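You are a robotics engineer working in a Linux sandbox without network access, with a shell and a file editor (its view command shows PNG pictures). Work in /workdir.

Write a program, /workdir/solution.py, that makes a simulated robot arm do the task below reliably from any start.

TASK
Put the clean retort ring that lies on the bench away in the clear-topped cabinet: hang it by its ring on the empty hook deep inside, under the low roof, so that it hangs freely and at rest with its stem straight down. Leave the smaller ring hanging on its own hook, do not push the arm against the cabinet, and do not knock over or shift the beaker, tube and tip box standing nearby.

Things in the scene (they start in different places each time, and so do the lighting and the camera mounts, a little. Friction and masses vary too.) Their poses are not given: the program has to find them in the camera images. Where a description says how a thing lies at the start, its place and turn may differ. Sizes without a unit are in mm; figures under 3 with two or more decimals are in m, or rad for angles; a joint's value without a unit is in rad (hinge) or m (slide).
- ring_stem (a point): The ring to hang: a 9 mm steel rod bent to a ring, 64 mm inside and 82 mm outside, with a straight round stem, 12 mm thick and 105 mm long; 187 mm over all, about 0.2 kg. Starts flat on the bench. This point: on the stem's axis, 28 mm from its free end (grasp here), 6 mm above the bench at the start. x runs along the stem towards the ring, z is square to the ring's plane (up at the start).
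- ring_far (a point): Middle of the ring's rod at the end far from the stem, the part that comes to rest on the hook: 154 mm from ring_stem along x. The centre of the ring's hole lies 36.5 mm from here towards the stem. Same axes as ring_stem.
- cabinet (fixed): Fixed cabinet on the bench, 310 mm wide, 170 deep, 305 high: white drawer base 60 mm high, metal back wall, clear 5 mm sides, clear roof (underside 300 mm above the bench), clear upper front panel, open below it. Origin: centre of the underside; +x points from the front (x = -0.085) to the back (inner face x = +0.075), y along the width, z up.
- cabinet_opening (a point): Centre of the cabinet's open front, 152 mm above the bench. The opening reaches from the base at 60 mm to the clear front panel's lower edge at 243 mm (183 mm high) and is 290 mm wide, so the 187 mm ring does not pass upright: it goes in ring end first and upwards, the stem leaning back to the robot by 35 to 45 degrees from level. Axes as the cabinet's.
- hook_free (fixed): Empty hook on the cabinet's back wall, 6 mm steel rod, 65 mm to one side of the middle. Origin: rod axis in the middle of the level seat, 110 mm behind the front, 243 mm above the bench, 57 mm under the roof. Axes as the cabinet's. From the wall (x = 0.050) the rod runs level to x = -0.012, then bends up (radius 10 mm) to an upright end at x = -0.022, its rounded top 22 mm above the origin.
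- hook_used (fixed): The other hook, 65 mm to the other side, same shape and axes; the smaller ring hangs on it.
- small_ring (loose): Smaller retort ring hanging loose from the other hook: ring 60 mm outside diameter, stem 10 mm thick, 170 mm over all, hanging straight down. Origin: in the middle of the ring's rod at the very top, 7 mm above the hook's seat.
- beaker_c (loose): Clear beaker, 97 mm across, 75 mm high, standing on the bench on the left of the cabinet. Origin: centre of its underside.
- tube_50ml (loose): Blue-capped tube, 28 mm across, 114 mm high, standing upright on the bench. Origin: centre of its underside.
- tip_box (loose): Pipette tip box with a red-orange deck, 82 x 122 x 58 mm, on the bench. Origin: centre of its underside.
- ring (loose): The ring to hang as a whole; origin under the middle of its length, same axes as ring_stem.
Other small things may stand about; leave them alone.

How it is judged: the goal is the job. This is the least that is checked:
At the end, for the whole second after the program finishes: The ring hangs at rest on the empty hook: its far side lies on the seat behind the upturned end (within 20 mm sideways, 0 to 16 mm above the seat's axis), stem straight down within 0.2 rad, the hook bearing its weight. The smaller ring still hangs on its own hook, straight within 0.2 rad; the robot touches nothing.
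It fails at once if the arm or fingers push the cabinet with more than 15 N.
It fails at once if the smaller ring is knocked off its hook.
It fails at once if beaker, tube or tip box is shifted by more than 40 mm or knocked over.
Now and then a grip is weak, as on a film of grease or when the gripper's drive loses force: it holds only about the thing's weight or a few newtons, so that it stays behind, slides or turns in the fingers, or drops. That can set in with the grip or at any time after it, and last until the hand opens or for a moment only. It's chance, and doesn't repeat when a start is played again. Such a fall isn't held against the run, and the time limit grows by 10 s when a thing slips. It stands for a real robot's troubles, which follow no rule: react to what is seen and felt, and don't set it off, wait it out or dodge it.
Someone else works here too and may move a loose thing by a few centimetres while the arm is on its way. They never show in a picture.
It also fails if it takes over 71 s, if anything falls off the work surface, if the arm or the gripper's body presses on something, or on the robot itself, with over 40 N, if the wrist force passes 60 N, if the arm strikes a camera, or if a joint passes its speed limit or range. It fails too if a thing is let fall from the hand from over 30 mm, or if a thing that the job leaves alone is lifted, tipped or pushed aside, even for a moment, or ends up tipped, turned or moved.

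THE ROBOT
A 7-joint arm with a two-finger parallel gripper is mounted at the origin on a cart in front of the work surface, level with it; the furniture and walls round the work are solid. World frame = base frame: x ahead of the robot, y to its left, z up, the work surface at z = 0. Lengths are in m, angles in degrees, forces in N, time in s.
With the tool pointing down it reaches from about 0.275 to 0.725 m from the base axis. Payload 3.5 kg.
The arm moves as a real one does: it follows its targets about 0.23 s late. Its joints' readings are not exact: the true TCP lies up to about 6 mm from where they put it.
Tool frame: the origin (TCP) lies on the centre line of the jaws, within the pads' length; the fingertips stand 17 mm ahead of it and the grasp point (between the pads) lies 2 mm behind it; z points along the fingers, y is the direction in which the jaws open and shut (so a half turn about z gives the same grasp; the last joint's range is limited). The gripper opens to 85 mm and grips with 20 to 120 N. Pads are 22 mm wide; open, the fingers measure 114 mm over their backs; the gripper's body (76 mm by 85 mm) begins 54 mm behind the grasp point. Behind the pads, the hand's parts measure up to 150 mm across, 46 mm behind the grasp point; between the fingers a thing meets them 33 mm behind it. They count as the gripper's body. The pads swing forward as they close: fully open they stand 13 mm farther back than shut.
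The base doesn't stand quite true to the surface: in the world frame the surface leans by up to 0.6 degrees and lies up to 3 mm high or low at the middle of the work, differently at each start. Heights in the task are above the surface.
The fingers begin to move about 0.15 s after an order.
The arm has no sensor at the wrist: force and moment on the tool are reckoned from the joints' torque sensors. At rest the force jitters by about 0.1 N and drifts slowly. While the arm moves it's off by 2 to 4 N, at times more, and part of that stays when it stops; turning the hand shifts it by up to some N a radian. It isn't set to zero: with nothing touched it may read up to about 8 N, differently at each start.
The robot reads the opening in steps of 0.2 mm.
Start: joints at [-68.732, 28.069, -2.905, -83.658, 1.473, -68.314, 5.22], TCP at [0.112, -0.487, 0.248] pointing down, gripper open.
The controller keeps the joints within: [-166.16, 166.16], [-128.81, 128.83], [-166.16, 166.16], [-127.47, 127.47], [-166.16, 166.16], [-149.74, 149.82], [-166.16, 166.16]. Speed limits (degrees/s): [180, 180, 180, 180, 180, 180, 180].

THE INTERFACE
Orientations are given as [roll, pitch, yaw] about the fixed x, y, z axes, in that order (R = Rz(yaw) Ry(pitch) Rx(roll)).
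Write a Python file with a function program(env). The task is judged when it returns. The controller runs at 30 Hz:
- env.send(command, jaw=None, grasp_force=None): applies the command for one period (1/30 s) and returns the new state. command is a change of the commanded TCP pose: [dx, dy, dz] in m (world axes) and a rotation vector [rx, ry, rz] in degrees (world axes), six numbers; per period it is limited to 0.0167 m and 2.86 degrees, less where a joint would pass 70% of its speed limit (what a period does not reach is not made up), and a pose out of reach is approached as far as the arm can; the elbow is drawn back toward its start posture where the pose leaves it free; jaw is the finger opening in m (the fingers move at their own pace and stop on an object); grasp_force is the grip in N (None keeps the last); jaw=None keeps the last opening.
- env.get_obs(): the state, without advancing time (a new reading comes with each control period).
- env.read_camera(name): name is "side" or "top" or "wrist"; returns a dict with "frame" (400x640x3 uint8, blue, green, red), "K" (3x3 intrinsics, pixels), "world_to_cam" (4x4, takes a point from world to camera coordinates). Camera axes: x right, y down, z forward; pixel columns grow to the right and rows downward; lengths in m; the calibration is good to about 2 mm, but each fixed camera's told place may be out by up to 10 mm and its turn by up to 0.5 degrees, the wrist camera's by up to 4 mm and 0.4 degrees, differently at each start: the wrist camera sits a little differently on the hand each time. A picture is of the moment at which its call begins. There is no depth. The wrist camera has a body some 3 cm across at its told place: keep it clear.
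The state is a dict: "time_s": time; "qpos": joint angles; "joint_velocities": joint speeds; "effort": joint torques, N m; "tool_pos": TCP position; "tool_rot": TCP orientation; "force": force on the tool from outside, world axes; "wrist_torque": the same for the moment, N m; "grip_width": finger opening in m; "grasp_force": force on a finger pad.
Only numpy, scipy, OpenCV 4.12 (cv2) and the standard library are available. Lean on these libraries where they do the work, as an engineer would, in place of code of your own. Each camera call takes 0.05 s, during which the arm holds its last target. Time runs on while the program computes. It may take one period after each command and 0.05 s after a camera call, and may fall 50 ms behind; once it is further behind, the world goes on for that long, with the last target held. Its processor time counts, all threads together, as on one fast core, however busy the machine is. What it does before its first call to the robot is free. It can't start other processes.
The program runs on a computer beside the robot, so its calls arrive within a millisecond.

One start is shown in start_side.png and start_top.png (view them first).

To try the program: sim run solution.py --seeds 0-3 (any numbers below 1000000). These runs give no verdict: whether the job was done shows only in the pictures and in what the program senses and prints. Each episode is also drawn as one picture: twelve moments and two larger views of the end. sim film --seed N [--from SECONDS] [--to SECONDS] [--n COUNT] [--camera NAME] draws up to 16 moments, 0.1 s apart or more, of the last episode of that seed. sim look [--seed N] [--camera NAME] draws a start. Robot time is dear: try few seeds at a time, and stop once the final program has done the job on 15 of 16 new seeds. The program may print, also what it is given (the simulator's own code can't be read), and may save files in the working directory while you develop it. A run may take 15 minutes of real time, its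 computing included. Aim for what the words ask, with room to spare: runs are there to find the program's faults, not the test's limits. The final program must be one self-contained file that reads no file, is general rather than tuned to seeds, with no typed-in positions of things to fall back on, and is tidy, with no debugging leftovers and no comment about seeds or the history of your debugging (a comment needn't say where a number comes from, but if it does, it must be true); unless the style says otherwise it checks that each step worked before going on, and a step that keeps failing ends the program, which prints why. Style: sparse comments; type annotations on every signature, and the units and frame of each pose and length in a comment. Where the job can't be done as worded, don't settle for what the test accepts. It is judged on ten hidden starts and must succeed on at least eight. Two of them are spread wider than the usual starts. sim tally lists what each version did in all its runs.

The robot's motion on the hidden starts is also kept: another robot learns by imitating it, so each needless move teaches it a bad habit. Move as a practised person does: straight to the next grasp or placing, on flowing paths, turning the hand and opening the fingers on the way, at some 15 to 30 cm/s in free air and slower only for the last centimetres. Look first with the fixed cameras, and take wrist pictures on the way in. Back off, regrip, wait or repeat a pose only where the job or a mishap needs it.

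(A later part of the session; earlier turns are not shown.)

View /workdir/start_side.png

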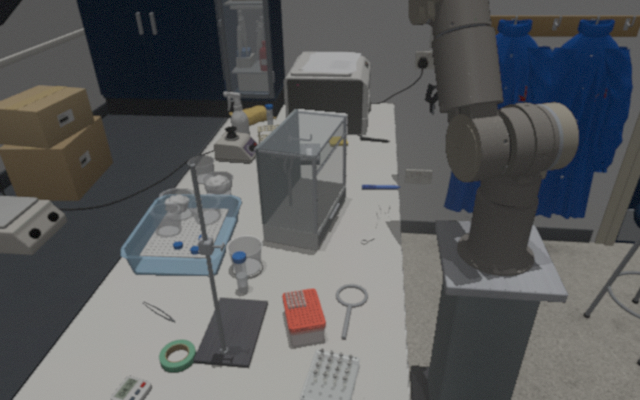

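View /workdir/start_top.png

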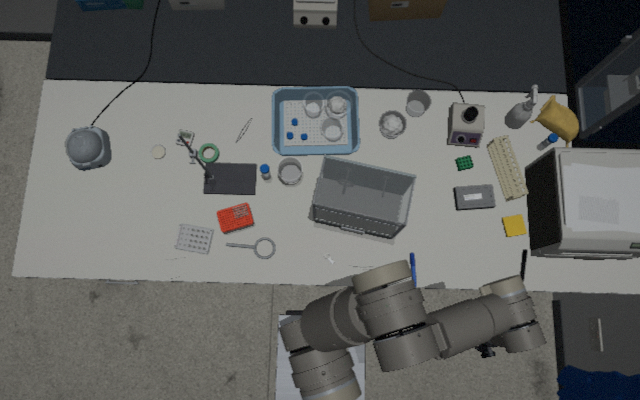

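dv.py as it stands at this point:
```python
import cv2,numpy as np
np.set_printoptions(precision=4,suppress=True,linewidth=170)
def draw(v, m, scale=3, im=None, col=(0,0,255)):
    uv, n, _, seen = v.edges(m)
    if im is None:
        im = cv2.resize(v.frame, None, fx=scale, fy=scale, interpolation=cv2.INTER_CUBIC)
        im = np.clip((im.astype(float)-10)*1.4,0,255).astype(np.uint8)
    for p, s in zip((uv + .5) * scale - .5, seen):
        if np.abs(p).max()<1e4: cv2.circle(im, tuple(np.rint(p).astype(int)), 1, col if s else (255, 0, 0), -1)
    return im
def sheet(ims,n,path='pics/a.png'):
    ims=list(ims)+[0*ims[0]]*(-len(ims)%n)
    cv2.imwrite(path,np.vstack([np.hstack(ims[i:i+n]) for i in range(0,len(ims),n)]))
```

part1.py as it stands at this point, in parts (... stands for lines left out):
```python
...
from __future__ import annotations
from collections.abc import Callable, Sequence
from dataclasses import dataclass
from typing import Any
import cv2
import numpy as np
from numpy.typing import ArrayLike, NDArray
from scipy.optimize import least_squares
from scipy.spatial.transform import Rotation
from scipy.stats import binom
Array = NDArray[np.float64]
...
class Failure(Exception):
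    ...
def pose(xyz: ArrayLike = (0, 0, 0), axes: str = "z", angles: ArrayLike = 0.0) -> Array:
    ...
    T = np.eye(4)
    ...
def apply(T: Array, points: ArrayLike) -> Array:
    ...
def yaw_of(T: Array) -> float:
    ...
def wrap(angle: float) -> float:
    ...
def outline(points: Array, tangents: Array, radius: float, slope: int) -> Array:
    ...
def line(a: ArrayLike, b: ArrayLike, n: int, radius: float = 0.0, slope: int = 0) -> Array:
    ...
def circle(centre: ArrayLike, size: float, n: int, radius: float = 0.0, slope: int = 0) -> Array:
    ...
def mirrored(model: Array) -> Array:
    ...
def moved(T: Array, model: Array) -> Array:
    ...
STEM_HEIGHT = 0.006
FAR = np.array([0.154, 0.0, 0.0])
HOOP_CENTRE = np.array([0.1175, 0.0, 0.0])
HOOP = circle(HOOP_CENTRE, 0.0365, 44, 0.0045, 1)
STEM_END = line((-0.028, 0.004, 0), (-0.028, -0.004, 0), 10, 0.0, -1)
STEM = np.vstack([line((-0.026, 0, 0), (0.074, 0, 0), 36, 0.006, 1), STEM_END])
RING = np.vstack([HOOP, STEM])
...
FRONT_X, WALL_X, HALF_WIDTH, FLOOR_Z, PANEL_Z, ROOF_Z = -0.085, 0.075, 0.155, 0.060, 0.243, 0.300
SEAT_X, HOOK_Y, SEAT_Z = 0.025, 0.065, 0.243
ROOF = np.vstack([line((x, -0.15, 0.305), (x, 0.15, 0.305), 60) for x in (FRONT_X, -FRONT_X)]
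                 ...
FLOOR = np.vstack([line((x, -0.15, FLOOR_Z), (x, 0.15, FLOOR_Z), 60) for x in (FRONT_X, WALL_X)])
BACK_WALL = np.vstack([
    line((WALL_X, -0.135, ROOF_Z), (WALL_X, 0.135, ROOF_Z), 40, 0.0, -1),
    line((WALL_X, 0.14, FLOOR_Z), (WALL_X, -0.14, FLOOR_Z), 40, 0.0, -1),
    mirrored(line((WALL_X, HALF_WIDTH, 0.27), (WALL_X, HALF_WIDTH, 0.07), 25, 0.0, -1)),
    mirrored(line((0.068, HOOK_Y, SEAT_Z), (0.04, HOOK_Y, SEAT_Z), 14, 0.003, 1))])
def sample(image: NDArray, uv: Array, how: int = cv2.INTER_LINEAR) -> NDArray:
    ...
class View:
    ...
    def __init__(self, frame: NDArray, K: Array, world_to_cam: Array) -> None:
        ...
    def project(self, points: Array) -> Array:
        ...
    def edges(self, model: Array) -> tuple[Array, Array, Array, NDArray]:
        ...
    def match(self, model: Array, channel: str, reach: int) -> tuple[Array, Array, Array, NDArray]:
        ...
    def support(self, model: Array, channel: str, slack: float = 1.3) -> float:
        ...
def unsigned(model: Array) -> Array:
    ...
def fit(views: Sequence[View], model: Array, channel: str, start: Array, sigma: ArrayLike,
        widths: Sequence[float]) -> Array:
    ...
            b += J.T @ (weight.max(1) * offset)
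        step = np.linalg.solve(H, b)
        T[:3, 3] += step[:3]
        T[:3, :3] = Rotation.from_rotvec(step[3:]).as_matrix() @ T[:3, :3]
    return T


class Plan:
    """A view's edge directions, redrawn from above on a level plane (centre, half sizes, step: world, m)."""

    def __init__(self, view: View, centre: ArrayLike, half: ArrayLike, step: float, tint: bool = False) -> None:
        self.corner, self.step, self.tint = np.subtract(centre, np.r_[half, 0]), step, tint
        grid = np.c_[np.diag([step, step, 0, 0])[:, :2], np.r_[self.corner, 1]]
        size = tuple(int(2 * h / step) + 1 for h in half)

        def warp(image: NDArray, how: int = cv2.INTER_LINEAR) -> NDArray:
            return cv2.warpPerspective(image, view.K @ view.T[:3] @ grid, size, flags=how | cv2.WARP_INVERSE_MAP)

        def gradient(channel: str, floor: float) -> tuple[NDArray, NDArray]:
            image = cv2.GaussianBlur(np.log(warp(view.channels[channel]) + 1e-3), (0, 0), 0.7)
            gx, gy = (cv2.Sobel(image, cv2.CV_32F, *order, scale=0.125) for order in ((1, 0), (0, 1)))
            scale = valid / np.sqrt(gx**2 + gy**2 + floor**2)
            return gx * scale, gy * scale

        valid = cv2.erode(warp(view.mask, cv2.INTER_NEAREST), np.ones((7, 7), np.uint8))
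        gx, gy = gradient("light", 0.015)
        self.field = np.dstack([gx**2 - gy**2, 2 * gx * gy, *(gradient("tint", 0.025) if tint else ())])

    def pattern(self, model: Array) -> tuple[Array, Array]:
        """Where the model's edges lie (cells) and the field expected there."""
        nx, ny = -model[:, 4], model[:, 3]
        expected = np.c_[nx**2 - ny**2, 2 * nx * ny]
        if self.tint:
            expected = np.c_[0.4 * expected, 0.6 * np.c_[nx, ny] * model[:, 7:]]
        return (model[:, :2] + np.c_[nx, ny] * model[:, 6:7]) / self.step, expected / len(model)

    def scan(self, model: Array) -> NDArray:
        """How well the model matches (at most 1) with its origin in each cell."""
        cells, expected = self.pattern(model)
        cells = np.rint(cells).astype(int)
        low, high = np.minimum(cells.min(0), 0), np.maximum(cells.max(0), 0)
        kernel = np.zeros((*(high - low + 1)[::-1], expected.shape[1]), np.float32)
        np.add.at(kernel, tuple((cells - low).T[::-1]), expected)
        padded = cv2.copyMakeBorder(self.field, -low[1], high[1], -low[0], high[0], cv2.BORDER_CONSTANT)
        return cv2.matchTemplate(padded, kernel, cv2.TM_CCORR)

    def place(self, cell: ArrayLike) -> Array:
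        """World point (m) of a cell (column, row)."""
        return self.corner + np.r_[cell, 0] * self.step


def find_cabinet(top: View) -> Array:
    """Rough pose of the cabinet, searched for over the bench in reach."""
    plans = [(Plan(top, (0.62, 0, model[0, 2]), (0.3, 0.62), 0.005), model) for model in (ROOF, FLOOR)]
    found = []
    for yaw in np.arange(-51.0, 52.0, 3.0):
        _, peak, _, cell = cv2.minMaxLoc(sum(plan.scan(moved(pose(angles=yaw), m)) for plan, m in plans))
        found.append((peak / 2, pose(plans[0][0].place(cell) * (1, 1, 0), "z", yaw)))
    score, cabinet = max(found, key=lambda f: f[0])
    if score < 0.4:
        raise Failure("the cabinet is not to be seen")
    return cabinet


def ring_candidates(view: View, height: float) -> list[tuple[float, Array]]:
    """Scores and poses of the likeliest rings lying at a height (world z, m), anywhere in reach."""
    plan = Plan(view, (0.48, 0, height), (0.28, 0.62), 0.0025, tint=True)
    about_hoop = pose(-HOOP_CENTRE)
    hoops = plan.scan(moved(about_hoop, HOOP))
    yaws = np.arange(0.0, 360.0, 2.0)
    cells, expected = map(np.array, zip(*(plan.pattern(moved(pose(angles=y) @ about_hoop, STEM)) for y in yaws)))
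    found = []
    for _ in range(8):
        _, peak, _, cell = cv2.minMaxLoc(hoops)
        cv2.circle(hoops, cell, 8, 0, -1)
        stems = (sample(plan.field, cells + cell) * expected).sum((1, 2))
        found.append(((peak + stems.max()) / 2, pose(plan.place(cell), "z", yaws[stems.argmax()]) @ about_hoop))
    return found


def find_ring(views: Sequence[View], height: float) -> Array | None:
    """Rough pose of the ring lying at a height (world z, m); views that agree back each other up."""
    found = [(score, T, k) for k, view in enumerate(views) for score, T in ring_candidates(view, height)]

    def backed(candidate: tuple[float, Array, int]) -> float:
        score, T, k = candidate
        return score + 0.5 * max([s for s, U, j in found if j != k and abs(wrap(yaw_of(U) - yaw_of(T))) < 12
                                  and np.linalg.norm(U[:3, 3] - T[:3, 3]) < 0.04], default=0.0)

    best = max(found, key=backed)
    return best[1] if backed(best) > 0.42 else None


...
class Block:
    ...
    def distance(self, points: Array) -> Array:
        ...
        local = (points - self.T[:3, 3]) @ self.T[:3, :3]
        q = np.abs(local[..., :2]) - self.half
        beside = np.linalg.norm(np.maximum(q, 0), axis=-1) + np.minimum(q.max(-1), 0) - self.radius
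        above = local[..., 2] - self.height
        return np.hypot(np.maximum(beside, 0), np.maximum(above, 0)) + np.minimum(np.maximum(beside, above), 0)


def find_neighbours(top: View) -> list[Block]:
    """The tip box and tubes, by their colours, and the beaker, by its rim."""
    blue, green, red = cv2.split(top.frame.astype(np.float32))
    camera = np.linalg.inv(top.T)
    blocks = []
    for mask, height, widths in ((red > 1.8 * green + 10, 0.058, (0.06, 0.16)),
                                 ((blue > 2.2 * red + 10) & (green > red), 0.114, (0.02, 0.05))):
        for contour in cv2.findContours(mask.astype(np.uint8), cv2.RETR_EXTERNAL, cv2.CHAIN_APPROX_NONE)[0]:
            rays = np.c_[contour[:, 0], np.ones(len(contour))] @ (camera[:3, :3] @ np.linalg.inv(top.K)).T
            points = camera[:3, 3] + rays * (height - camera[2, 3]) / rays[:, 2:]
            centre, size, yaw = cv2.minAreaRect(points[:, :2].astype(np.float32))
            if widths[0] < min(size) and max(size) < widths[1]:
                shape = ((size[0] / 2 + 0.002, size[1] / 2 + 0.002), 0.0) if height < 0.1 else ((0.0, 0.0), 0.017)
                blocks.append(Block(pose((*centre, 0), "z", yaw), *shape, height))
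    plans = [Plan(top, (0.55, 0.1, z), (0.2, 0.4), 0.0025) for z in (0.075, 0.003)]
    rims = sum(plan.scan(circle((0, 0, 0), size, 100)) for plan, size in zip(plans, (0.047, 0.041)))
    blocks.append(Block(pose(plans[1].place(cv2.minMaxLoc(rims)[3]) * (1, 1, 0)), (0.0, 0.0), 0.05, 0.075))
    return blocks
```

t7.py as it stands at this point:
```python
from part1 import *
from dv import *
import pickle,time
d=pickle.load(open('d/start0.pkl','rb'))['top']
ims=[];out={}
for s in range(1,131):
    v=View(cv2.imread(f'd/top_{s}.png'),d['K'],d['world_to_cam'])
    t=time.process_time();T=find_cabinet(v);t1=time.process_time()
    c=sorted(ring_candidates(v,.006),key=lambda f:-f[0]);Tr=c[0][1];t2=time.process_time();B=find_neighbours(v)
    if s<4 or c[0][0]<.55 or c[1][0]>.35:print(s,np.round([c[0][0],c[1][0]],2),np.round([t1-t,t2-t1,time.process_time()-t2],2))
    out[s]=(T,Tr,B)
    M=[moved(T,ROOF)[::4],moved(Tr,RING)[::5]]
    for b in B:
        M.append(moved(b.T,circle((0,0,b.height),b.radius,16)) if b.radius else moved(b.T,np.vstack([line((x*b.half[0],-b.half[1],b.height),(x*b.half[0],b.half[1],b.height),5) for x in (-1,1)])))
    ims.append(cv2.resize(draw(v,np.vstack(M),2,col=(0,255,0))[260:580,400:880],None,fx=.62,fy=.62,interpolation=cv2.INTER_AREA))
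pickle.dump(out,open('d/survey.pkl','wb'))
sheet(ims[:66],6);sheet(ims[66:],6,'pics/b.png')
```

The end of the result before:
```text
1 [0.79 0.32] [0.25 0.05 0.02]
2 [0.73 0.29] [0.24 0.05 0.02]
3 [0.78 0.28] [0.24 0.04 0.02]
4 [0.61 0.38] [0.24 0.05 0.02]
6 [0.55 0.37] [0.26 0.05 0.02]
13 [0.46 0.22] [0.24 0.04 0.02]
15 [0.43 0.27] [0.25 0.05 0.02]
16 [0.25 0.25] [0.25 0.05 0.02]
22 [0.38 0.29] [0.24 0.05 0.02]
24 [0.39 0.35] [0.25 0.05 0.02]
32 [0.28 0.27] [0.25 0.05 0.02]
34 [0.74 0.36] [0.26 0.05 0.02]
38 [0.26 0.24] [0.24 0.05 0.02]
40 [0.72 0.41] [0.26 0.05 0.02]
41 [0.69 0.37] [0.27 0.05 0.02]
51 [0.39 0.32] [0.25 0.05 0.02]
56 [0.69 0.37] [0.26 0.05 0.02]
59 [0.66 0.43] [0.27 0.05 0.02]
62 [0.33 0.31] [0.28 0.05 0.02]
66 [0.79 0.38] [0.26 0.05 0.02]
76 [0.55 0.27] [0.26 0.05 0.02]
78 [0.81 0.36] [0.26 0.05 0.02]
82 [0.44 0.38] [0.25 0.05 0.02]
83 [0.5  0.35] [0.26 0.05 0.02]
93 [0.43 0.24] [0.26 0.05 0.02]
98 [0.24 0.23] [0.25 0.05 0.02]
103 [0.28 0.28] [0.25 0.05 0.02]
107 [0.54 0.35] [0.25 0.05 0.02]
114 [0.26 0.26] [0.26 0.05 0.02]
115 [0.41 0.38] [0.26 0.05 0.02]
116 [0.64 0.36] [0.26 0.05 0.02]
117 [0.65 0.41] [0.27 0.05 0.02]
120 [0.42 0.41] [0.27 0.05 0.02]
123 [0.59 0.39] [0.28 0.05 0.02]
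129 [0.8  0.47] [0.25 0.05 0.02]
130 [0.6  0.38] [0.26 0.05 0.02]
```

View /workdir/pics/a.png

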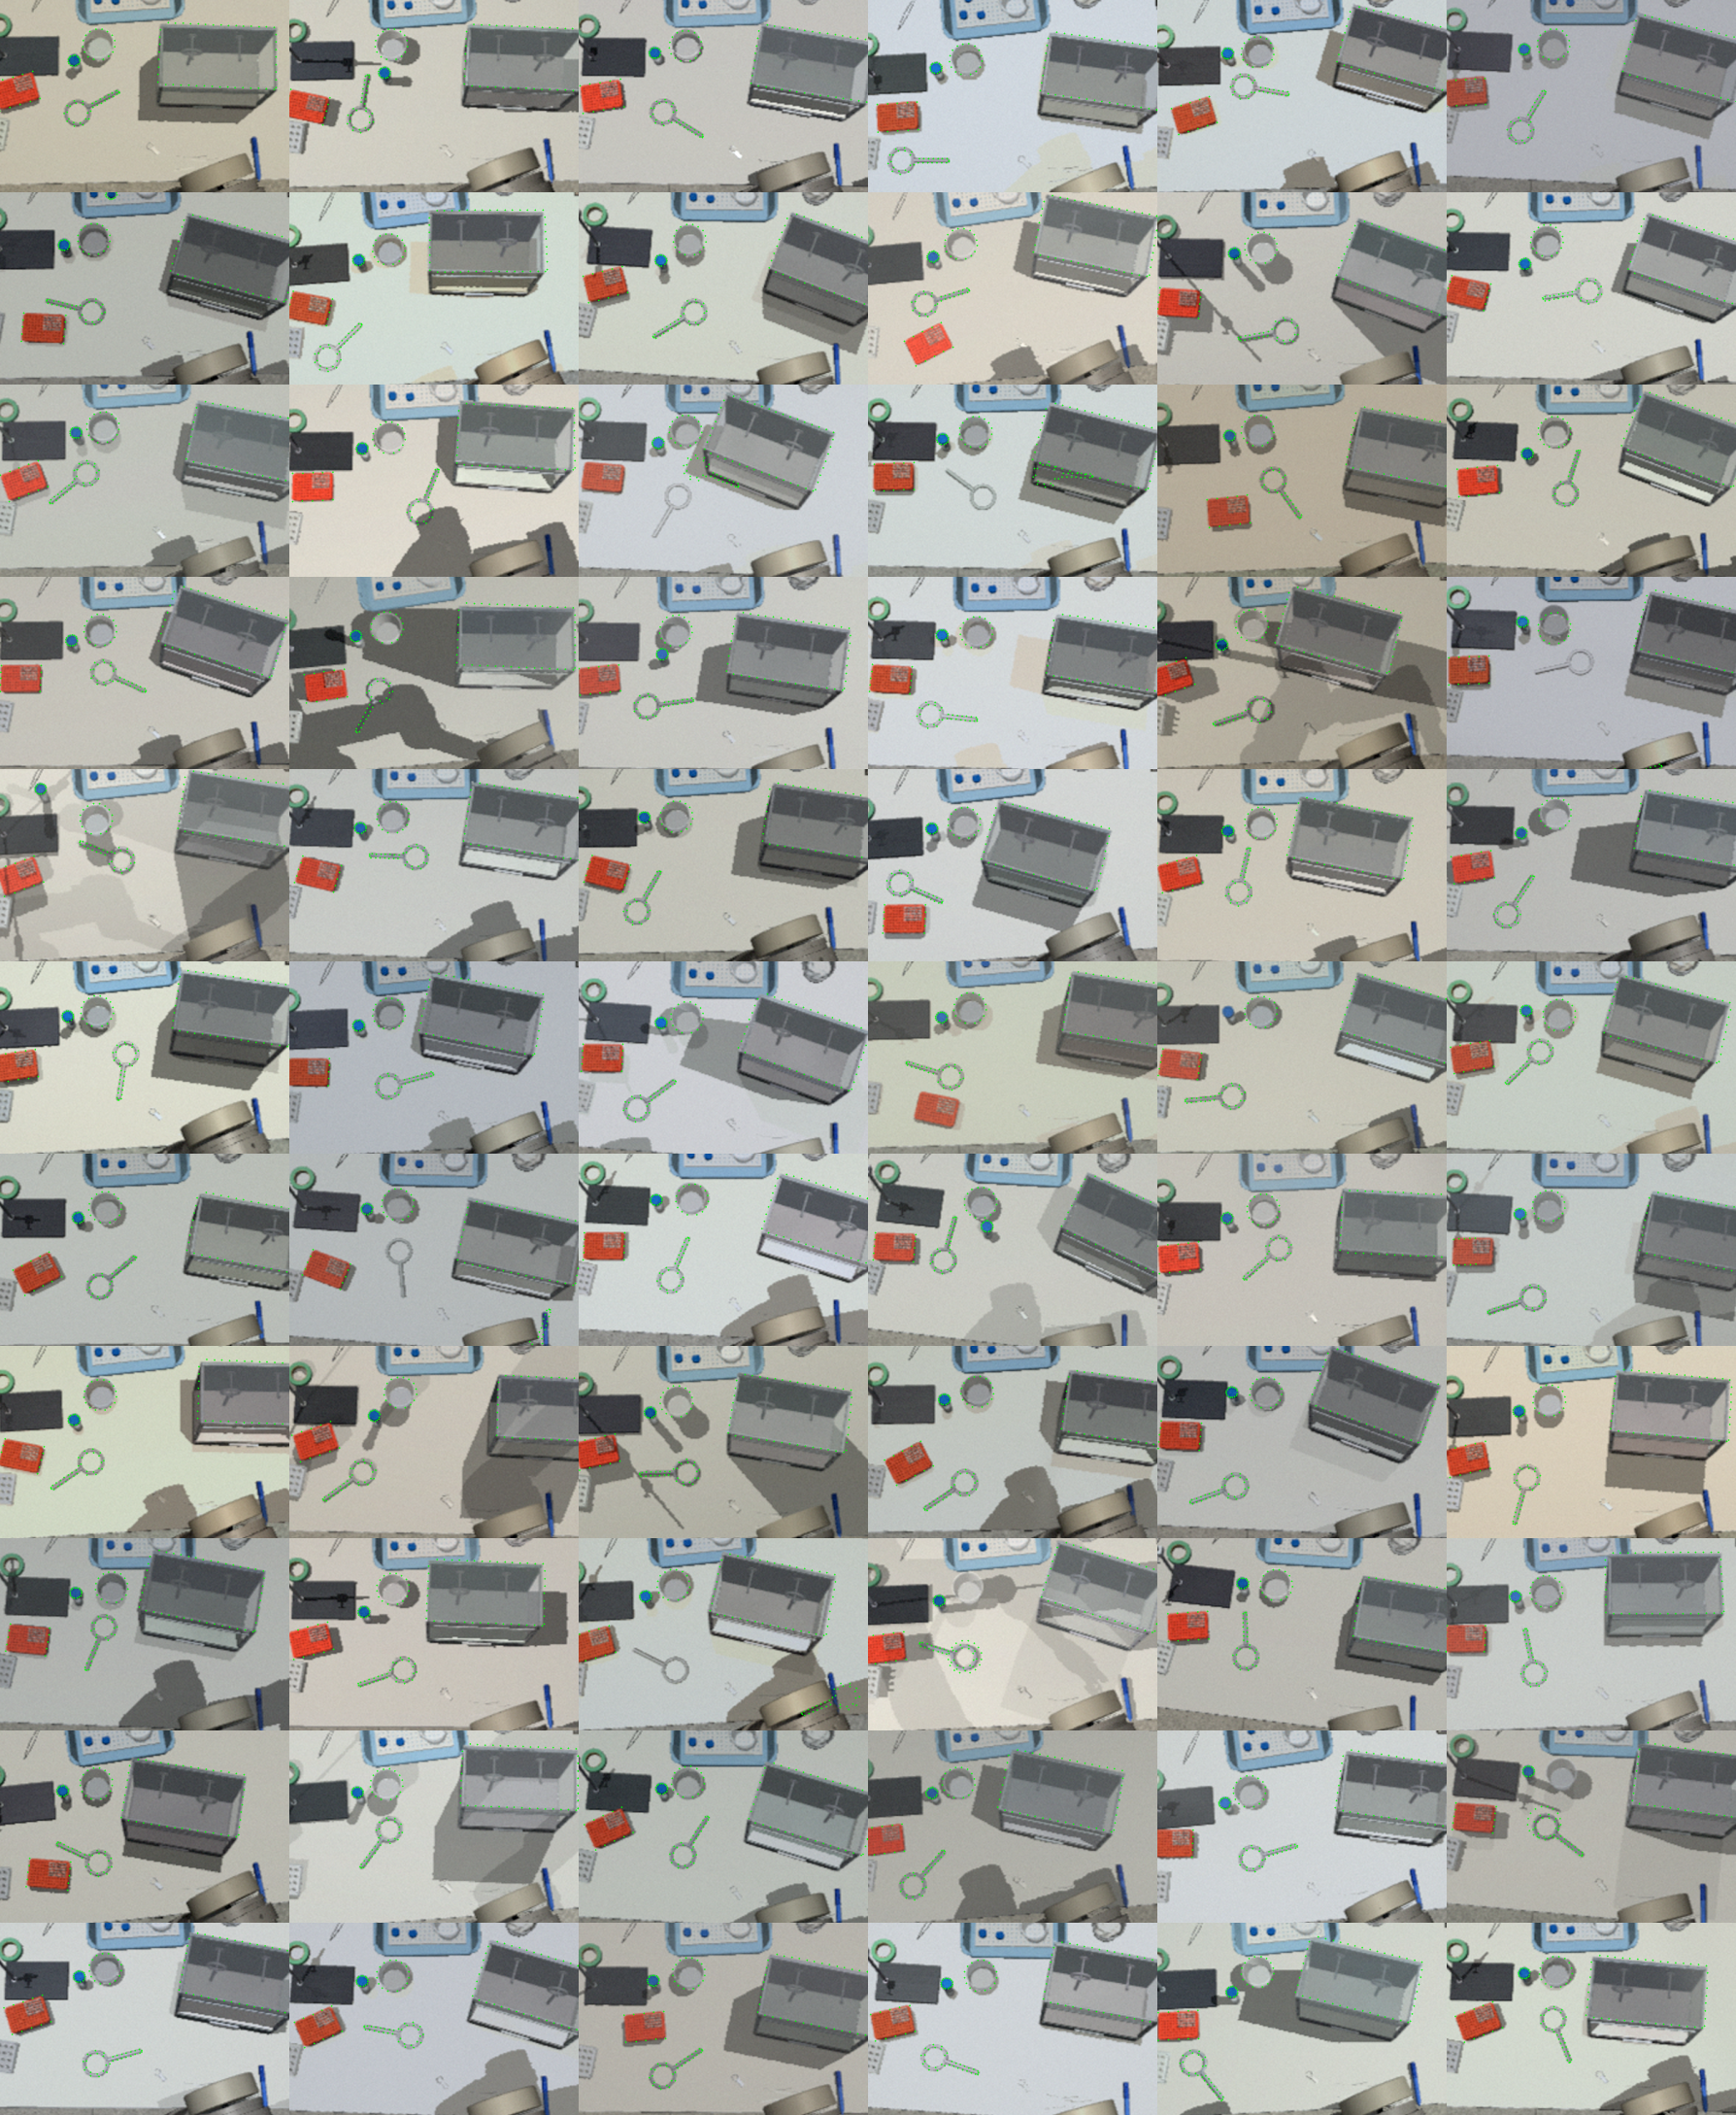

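```bash
cd /workdir; python3 - <<'E'
s=open('part1.py').read()
a=s.index("class Plan:");b=s.index("def find_cabinet")
s=s[:a]+'''class Plan:
    """A channel's edge directions, redrawn from above on a level plane (centre, half sizes, step: world, m)."""

    def __init__(self, view: View, channel: str, centre: ArrayLike, half: ArrayLike, step: float) -> None:
        self.corner, self.step, self.signed = np.subtract(centre, np.r_[half, 0]), step, channel == "tint"
        to_pixels = view.K @ view.T[:3] @ np.c_[step * np.eye(4, 2), np.r_[self.corner, 1]]
        size = tuple(int(2 * h / step) + 1 for h in half)
        image, valid = (cv2.warpPerspective(picture, to_pixels, size, flags=how | cv2.WARP_INVERSE_MAP) for picture, how
                        in ((view.channels[channel], cv2.INTER_LINEAR), (view.mask, cv2.INTER_NEAREST)))
        image = cv2.GaussianBlur(np.log(image + 1e-3), (0, 0), 0.7)
        slope = np.dstack([cv2.Sobel(image, cv2.CV_32F, *order, scale=0.125) for order in ((1, 0), (0, 1))])
        scale = cv2.erode(valid, np.ones((7, 7), np.uint8)) / np.sqrt((slope**2).sum(2) + 0.016**2)
        self.field = self.encode(slope * scale[..., None])

    def encode(self, v: NDArray) -> NDArray:
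        """Edge normals as they are, or with doubled angle where the edge's sign is unknown."""
        return v if self.signed else np.stack([v[..., 0]**2 - v[..., 1]**2, 2 * v[..., 0] * v[..., 1]], -1)

    def pattern(self, model: Array) -> tuple[Array, Array]:
        """Where the model's edges lie (cells) and the field expected there."""
        normal = np.c_[-model[:, 4], model[:, 3]]
        expected = self.encode(normal * np.where(model[:, 7:] < 0, -1, 1)) / len(model)
        return (model[:, :2] + normal * model[:, 6:7]) / self.step, expected

    def scan(self, model: Array) -> NDArray:
        """How well the model matches (0 to 1) with its origin in each cell."""
        cells, expected = self.pattern(model)
        cells = np.rint(cells).astype(int)
        low, high = np.minimum(cells.min(0), 0), np.maximum(cells.max(0), 0)
        kernel = np.zeros((*(high - low + 1)[::-1], 2), np.float32)
        np.add.at(kernel, tuple((cells - low).T[::-1]), expected)
        padded = cv2.copyMakeBorder(self.field, -low[1], high[1], -low[0], high[0], cv2.BORDER_CONSTANT)
        return np.maximum(cv2.matchTemplate(padded, kernel, cv2.TM_CCORR), 0)

    def place(self, cell: ArrayLike) -> Array:
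        """World point (m) of a cell (column, row)."""
        return self.corner + np.r_[cell, 0] * self.step


'''+s[b:]
s=s.replace("Plan(top, (0.62","Plan(top, \"light\", (0.62").replace("Plan(top, (0.55","Plan(top, \"light\", (0.55")
a=s.index("    plan = Plan(view, (0.48");b=s.index("def find_ring")
s=s[:a]+'''    plans = [Plan(view, channel, (0.48, 0, height), (0.28, 0.62), 0.0025) for channel in ("light", "tint")]
    about_hoop = pose(-HOOP_CENTRE)
    clutter = cv2.blur(np.linalg.norm(plans[0].field, axis=2), (15, 15))
    hoops = sum(plan.scan(moved(about_hoop, HOOP)) for plan in plans) - clutter
    yaws = np.arange(0.0, 360.0, 2.0)
    turned = np.vstack([moved(pose(angles=yaw) @ about_hoop, STEM) for yaw in yaws])
    patterns = [[part.reshape(len(yaws), -1, 2) for part in plan.pattern(turned)] for plan in plans]
    found = []
    for _ in range(8):
        _, peak, _, cell = cv2.minMaxLoc(hoops)
        cv2.circle(hoops, cell, 8, -1, -1)
        stems = sum(np.maximum((sample(plan.field, cells + cell) * expected).sum((1, 2)), 0) * len(yaws)
                    for plan, (cells, expected) in zip(plans, patterns))
        found.append(((peak + stems.max() / 2) / 3, pose(plans[0].place(cell), "z", yaws[stems.argmax()]) @ about_hoop))
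    return found


'''+s[b:]
s=s.replace("blue > 2.2 * red + 10) & (green > red)","blue > 1.6 * red + 12) & (blue > 1.25 * green)")
s=s.replace("def find_neighbours(top: View)","def find_neighbours(top: View, ring: Array)")
s=s.replace("    blocks.append(Block(pose(plans[1]","    hoop = (apply(ring, HOOP_CENTRE) - plans[1].corner)[:2] / plans[1].step\n    cv2.circle(rims, tuple(map(int, hoop)), 24, 0, -1)\n    blocks.append(Block(pose(plans[1]")
open('part1.py','w').write(s)
E
sed -i 's/find_neighbours(v)/find_neighbours(v,Tr)/; s/c\[0\]\[0\]<.55 or c\[1\]\[0\]>.35/c[0][0]<.45 or c[1][0]>.3 or len(B)!=3/; s/if s<4 or \(.*\):print(s,/if s<2 or \1:print(s,len(B),/' t7.py; python3 t7.py
cat > t8.py <<'E'
from part1 import *
from dv import *
import pickle
out=pickle.load(open('d/survey.pkl','rb'))
def hand(w):
    h=w/2;S=[(x,s*y,z,r) for s in (1,-1) for x,y,z,r in [(.006,h+.003,.010,.007),(-.006,h+.003,.01,.007),(0,h+.006,-.012,.012),(0,h+.018,-.037,.016),(0,.044,-.058,.017),(0,.054,-.081,.016)]+[(x,.021,z,.024) for x in (.017,-.017) for z in (-.072,-.1,-.13)]]
    return np.array(S+[(0,0,z,.042) for z in (-.17,-.21,-.25,-.29)]+[(0,0,-.344,.07),(.077,.0155,-.126,.024)])
def clr(T,B,w=.034):
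    H=hand(w);return np.array([min((b.distance(apply(T,H[:,:3])+[0,0,dz])-H[:,3]).min() for dz in (0,.02,.05)) for b in B])
C=[]
for s,(T,Tr,B) in out.items():
    B=[Block(T,(.085,.155),0,.305)]+B
    g=lambda a=0,al=15,roll=0:Tr@pose((a,0,0),'x',roll)@pose(angles=180)@pose((0,0,0),'y',-al)@pose((0,0,0),'x',180)@pose((0,0,-.014))
    c=clr(g(),B);r=np.hypot(*T[:2,3]);az=np.degrees(np.arctan2(T[1,3],T[0,3]));C.append([r,az,yaw_of(T),yaw_of(T)-az,*Tr[:2,3],np.hypot(*Tr[:2,3])])
    if c.min()<.02:print(s,B[c.argmin()].height,'%.0f'%(c.min()*1e3),'shift',[round(clr(g(a),B).min()*1e3) for a in (-.012,.015,.03,.045,.06)],'roll',[round(clr(g(0,15,r),B).min()*1e3) for r in (-16,-8,8,16)],'al',[round(clr(g(0,a),B).min()*1e3) for a in (0,8,22,30)])
print(np.percentile(C,[0,5,25,50,75,95,100],axis=0))
E
python3 t8.py
```

View /workdir/pics/b.png

```text
1 4 [0.83 0.31] [0.27 0.05 0.02]
2 7 [0.77 0.28] [0.28 0.05 0.02]
3 7 [0.8 0.3] [0.26 0.05 0.02]
4 5 [0.68 0.33] [0.26 0.05 0.02]
5 4 [0.65 0.3 ] [0.27 0.05 0.02]
6 4 [0.59 0.31] [0.27 0.05 0.02]
7 5 [0.76 0.27] [0.28 0.05 0.02]
8 5 [0.66 0.31] [0.27 0.05 0.02]
9 4 [0.76 0.28] [0.29 0.06 0.02]
10 12 [0.8 0.3] [0.29 0.05 0.02]
11 7 [0.73 0.27] [0.28 0.05 0.02]
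12 4 [0.65 0.26] [0.29 0.05 0.02]
13 4 [0.55 0.28] [0.29 0.05 0.02]
14 4 [0.64 0.35] [0.28 0.06 0.02]
15 5 [0.39 0.29] [0.29 0.06 0.02]
16 4 [0.34 0.29] [0.3  0.06 0.02]
17 5 [0.79 0.26] [0.3  0.05 0.02]
18 7 [0.78 0.31] [0.29 0.06 0.03]
19 4 [0.68 0.3 ] [0.31 0.06 0.02]
20 5 [0.48 0.3 ] [0.29 0.05 0.02]
21 4 [0.8  0.28] [0.3  0.06 0.02]
22 4 [0.43 0.27] [0.29 0.05 0.02]
23 5 [0.65 0.27] [0.29 0.05 0.02]
24 5 [0.37 0.29] [0.28 0.05 0.02]
25 4 [0.61 0.29] [0.28 0.05 0.02]
26 4 [0.78 0.26] [0.29 0.05 0.02]
27 4 [0.78 0.25] [0.29 0.05 0.02]
28 4 [0.74 0.28] [0.29 0.06 0.02]
29 4 [0.74 0.31] [0.28 0.05 0.02]
30 4 [0.69 0.24] [0.28 0.05 0.02]
31 4 [0.7  0.24] [0.29 0.05 0.02]
32 5 [0.34 0.28] [0.28 0.05 0.02]
33 4 [0.68 0.32] [0.28 0.05 0.02]
34 3 [0.78 0.31] [0.29 0.05 0.02]
35 5 [0.76 0.28] [0.29 0.06 0.02]
36 4 [0.71 0.22] [0.29 0.05 0.02]
37 4 [0.78 0.32] [0.29 0.05 0.02]
38 4 [0.37 0.26] [0.28 0.05 0.02]
39 4 [0.69 0.26] [0.29 0.05 0.02]
40 4 [0.76 0.29] [0.28 0.05 0.02]
41 7 [0.72 0.28] [0.29 0.05 0.02]
42 4 [0.77 0.25] [0.28 0.05 0.02]
43 5 [0.82 0.28] [0.28 0.05 0.02]
44 4 [0.69 0.29] [0.28 0.05 0.02]
45 10 [0.76 0.29] [0.29 0.05 0.02]
46 4 [0.77 0.3 ] [0.28 0.05 0.02]
47 5 [0.68 0.3 ] [0.29 0.05 0.02]
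48 5 [0.76 0.32] [0.28 0.05 0.02]
49 4 [0.71 0.23] [0.28 0.05 0.02]
50 11 [0.72 0.25] [0.29 0.06 0.02]
51 4 [0.4  0.35] [0.29 0.06 0.02]
52 5 [0.65 0.25] [0.28 0.05 0.02]
53 4 [0.78 0.27] [0.28 0.05 0.02]
54 4 [0.7  0.26] [0.28 0.05 0.02]
55 5 [0.73 0.27] [0.29 0.06 0.02]
56 6 [0.72 0.35] [0.28 0.05 0.02]
57 4 [0.8  0.27] [0.29 0.05 0.02]
58 4 [0.77 0.23] [0.29 0.05 0.02]
59 4 [0.73 0.36] [0.28 0.05 0.02]
60 8 [0.81 0.25] [0.29 0.05 0.02]
61 5 [0.76 0.26] [0.29 0.05 0.02]
62 5 [0.37 0.28] [0.28 0.06 0.02]
63 4 [0.8  0.32] [0.3  0.06 0.02]
64 4 [0.61 0.3 ] [0.29 0.06 0.02]
65 9 [0.75 0.38] [0.3  0.05 0.02]
66 4 [0.8  0.35] [0.3  0.06 0.03]
67 4 [0.68 0.35] [0.3  0.06 0.03]
68 5 [0.64 0.28] [0.3  0.05 0.03]
69 4 [0.81 0.24] [0.3  0.05 0.02]
70 10 [0.79 0.22] [0.32 0.06 0.02]
71 4 [0.74 0.26] [0.3  0.06 0.02]
72 6 [0.7 0.3] [0.31 0.06 0.02]
73 5 [0.74 0.31] [0.3  0.05 0.03]
74 4 [0.68 0.32] [0.29 0.06 0.02]
75 5 [0.72 0.27] [0.29 0.05 0.02]
76 7 [0.58 0.26] [0.29 0.06 0.02]
77 7 [0.77 0.31] [0.28 0.05 0.02]
78 4 [0.81 0.31] [0.27 0.05 0.02]
79 4 [0.79 0.26] [0.28 0.05 0.02]
80 4 [0.76 0.31] [0.28 0.05 0.02]
81 9 [0.81 0.35] [0.28 0.05 0.02]
82 4 [0.35 0.25] [0.29 0.05 0.02]
84 4 [0.77 0.33] [0.28 0.05 0.02]
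85 4 [0.79 0.25] [0.28 0.05 0.02]
86 4 [0.72 0.28] [0.28 0.05 0.02]
87 5 [0.56 0.23] [0.28 0.05 0.02]
88 4 [0.81 0.31] [0.28 0.05 0.02]
89 7 [0.79 0.31] [0.27 0.05 0.02]
90 12 [0.71 0.26] [0.29 0.06 0.03]
91 5 [0.78 0.24] [0.31 0.06 0.02]
92 7 [0.74 0.24] [0.26 0.05 0.02]
94 5 [0.74 0.23] [0.27 0.05 0.02]
95 3 [0.71 0.33] [0.28 0.06 0.02]
96 4 [0.79 0.29] [0.27 0.05 0.03]
97 8 [0.71 0.28] [0.29 0.06 0.02]
98 4 [0.28 0.26] [0.29 0.06 0.02]
99 4 [0.81 0.29] [0.29 0.05 0.02]
100 4 [0.77 0.26] [0.29 0.05 0.02]
101 4 [0.72 0.35] [0.28 0.05 0.02]
102 5 [0.77 0.29] [0.29 0.05 0.02]
103 4 [0.36 0.27] [0.3  0.06 0.03]
104 15 [0.8 0.3] [0.31 0.05 0.02]
105 4 [0.74 0.27] [0.31 0.06 0.02]
106 8 [0.75 0.28] [0.28 0.06 0.02]
107 4 [0.59 0.27] [0.3  0.06 0.03]
108 4 [0.76 0.26] [0.31 0.06 0.03]
109 5 [0.77 0.31] [0.31 0.06 0.02]
110 4 [0.5  0.27] [0.29 0.06 0.02]
111 6 [0.74 0.33] [0.32 0.06 0.03]
112 9 [0.76 0.24] [0.31 0.05 0.02]
113 4 [0.76 0.29] [0.28 0.05 0.02]
114 5 [0.29 0.24] [0.28 0.06 0.02]
115 3 [0.48 0.32] [0.31 0.06 0.03]
116 4 [0.69 0.29] [0.3  0.06 0.02]
117 4 [0.65 0.35] [0.29 0.05 0.03]
118 4 [0.81 0.26] [0.33 0.06 0.02]
119 8 [0.71 0.32] [0.31 0.06 0.03]
120 5 [0.48 0.34] [0.3  0.05 0.02]
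121 9 [0.76 0.25] [0.28 0.06 0.02]
122 4 [0.68 0.26] [0.29 0.05 0.02]
123 5 [0.49 0.3 ] [0.28 0.05 0.02]
124 4 [0.79 0.28] [0.29 0.06 0.03]
125 4 [0.73 0.26] [0.31 0.06 0.02]
126 4 [0.78 0.3 ] [0.32 0.05 0.02]
127 4 [0.75 0.27] [0.31 0.06 0.02]
128 5 [0.8  0.29] [0.31 0.06 0.02]
129 4 [0.82 0.4 ] [0.32 0.06 0.02]
130 5 [0.66 0.33] [0.3  0.05 0.02]
2 0.114 5 shift [-5, 15, 25, 35, 39] roll [-13, -4, 11, 19] al [-15, -4, 11, 16]
5 0.075 18 shift [25, 8, -1, -7, -11] roll [35, 26, 7, -1] al [32, 24, 9, 0]
7 0.058 -7 shift [-4, -10, -13, -10, 5] roll [8, 0, -13, -19] al [-4, -6, -8, -10]
8 0.058 20 shift [25, 13, 8, 12, 20] roll [39, 30, 10, 1] al [30, 25, 14, 8]
10 0.114 20 shift [25, 17, 19, 24, 25] roll [37, 33, 9, -1] al [32, 25, 17, 17]
13 0.058 -3 shift [-14, 10, 23, 37, 51] roll [-6, -5, 0, 4] al [-15, -8, 3, 6]
14 0.305 8 shift [0, 17, 22, 27, 32] roll [-28, -8, 18, 30] al [-4, 1, 16, 22]
15 0.305 -71 shift [-74, -62, -51, -51, -36] roll [-47, -62, -75, -83] al [-74, -74, -66, -60]
18 0.075 8 shift [-2, 20, 31, 43, 55] roll [19, 14, 2, -7] al [-7, 1, 14, 18]
24 0.305 -43 shift [-35, -40, -42, -52, -48] roll [-1, -12, -63, -89] al [-6, -19, -39, -37]
25 0.075 -25 shift [-26, -19, -11, 2, 14] roll [-37, -31, -18, -10] al [-26, -26, -23, -21]
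26 0.075 2 shift [8, -2, -3, -1, 4] roll [-13, -6, 12, 23] al [8, 6, -1, -3]
27 0.058 17 shift [19, 14, 11, 8, 6] roll [38, 28, 6, -5] al [22, 20, 14, 10]
28 0.058 -15 shift [-11, -9, -3, 3, 9] roll [-26, -21, -8, 0] al [-10, -17, -12, -10]
32 0.305 17 shift [7, 28, 38, 49, 61] roll [32, 24, 10, -6] al [-3, 8, 24, 29]
35 0.058 3 shift [5, 3, 11, 23, 37] roll [-14, -6, 11, 19] al [7, 5, 1, 2]
55 0.058 -3 shift [2, -8, -13, -4, 10] roll [3, 4, -9, -14] al [2, 0, -5, -7]
66 0.305 8 shift [12, 12, 19, 26, 33] roll [36, 22, -4, -33] al [19, 11, 10, 16]
69 0.114 16 shift [20, 15, 18, 25, 34] roll [43, 29, 4, -6] al [27, 20, 14, 16]
71 0.058 1 shift [-4, 11, 25, 39, 51] roll [-8, -4, 8, 15] al [-4, -1, 5, 9]
76 0.058 -9 shift [-9, 2, 13, 23, 34] roll [-17, -13, -3, 4] al [-8, -12, -5, 0]
80 0.058 -11 shift [-8, 1, 14, 26, 39] roll [-18, -15, -5, 3] al [-8, -12, -6, -1]
86 0.075 5 shift [-5, 17, 28, 40, 53] roll [-9, 10, -2, -10] al [-10, -2, 11, 12]
87 0.075 15 shift [17, 14, 15, 18, 20] roll [37, 26, 1, -12] al [21, 18, 12, 9]
91 0.058 -7 shift [-2, 1, 11, 21, 30] roll [-18, -13, 0, 8] al [-1, -6, -5, 0]
93 0.305 -1 shift [-7, 9, 22, 33, 39] roll [12, 7, -10, -15] al [-17, -5, 6, 14]
95 0.114 12 shift [13, 16, 23, 33, 27] roll [-11, 0, 26, 40] al [17, 13, 14, 0]
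103 0.305 -2 shift [1, 2, 14, 26, 36] roll [25, 11, -14, -22] al [4, 1, 0, 8]
106 0.075 -5 shift [0, -7, -5, 0, 8] roll [11, 6, -13, -21] al [3, -2, -6, -7]
116 0.305 12 shift [4, 24, 38, 52, 66] roll [46, 29, 3, 9] al [-11, 0, 28, 48]
118 0.114 16 shift [14, 16, 10, 4, 4] roll [-7, 4, 14, 5] al [16, 14, 18, 12]
125 0.058 0 shift [-2, 2, 5, 7, 2] roll [-14, -6, 7, 15] al [-2, -1, 0, -40]
127 0.075 18 shift [9, 30, 43, 56, 68] roll [20, 23, 11, 6] al [2, 10, 23, 24]
130 0.058 16 shift [25, 9, 8, 10, 11] roll [34, 25, 9, 2] al [32, 24, 10, 4]
[[  0.5348 -30.2218 -27.     -11.5377   0.2796  -0.4524   0.3696]
 [  0.5738 -26.1729 -21.      -5.636    0.3674   0.0248   0.4367]
 [  0.6081 -22.3801 -15.       0.271    0.436    0.1032   0.471 ]
 [  0.6261 -18.6474 -12.       6.4349   0.4937   0.187    0.5362]
 [  0.645  -15.0123  -9.      11.9302   0.5473   0.2504   0.5786]
 [  0.672   -9.4993  -3.      17.3924   0.6128   0.3183   0.6354]
 [  0.6895  -6.7401   3.      24.1497   0.6699   0.3666   0.6955]]
```

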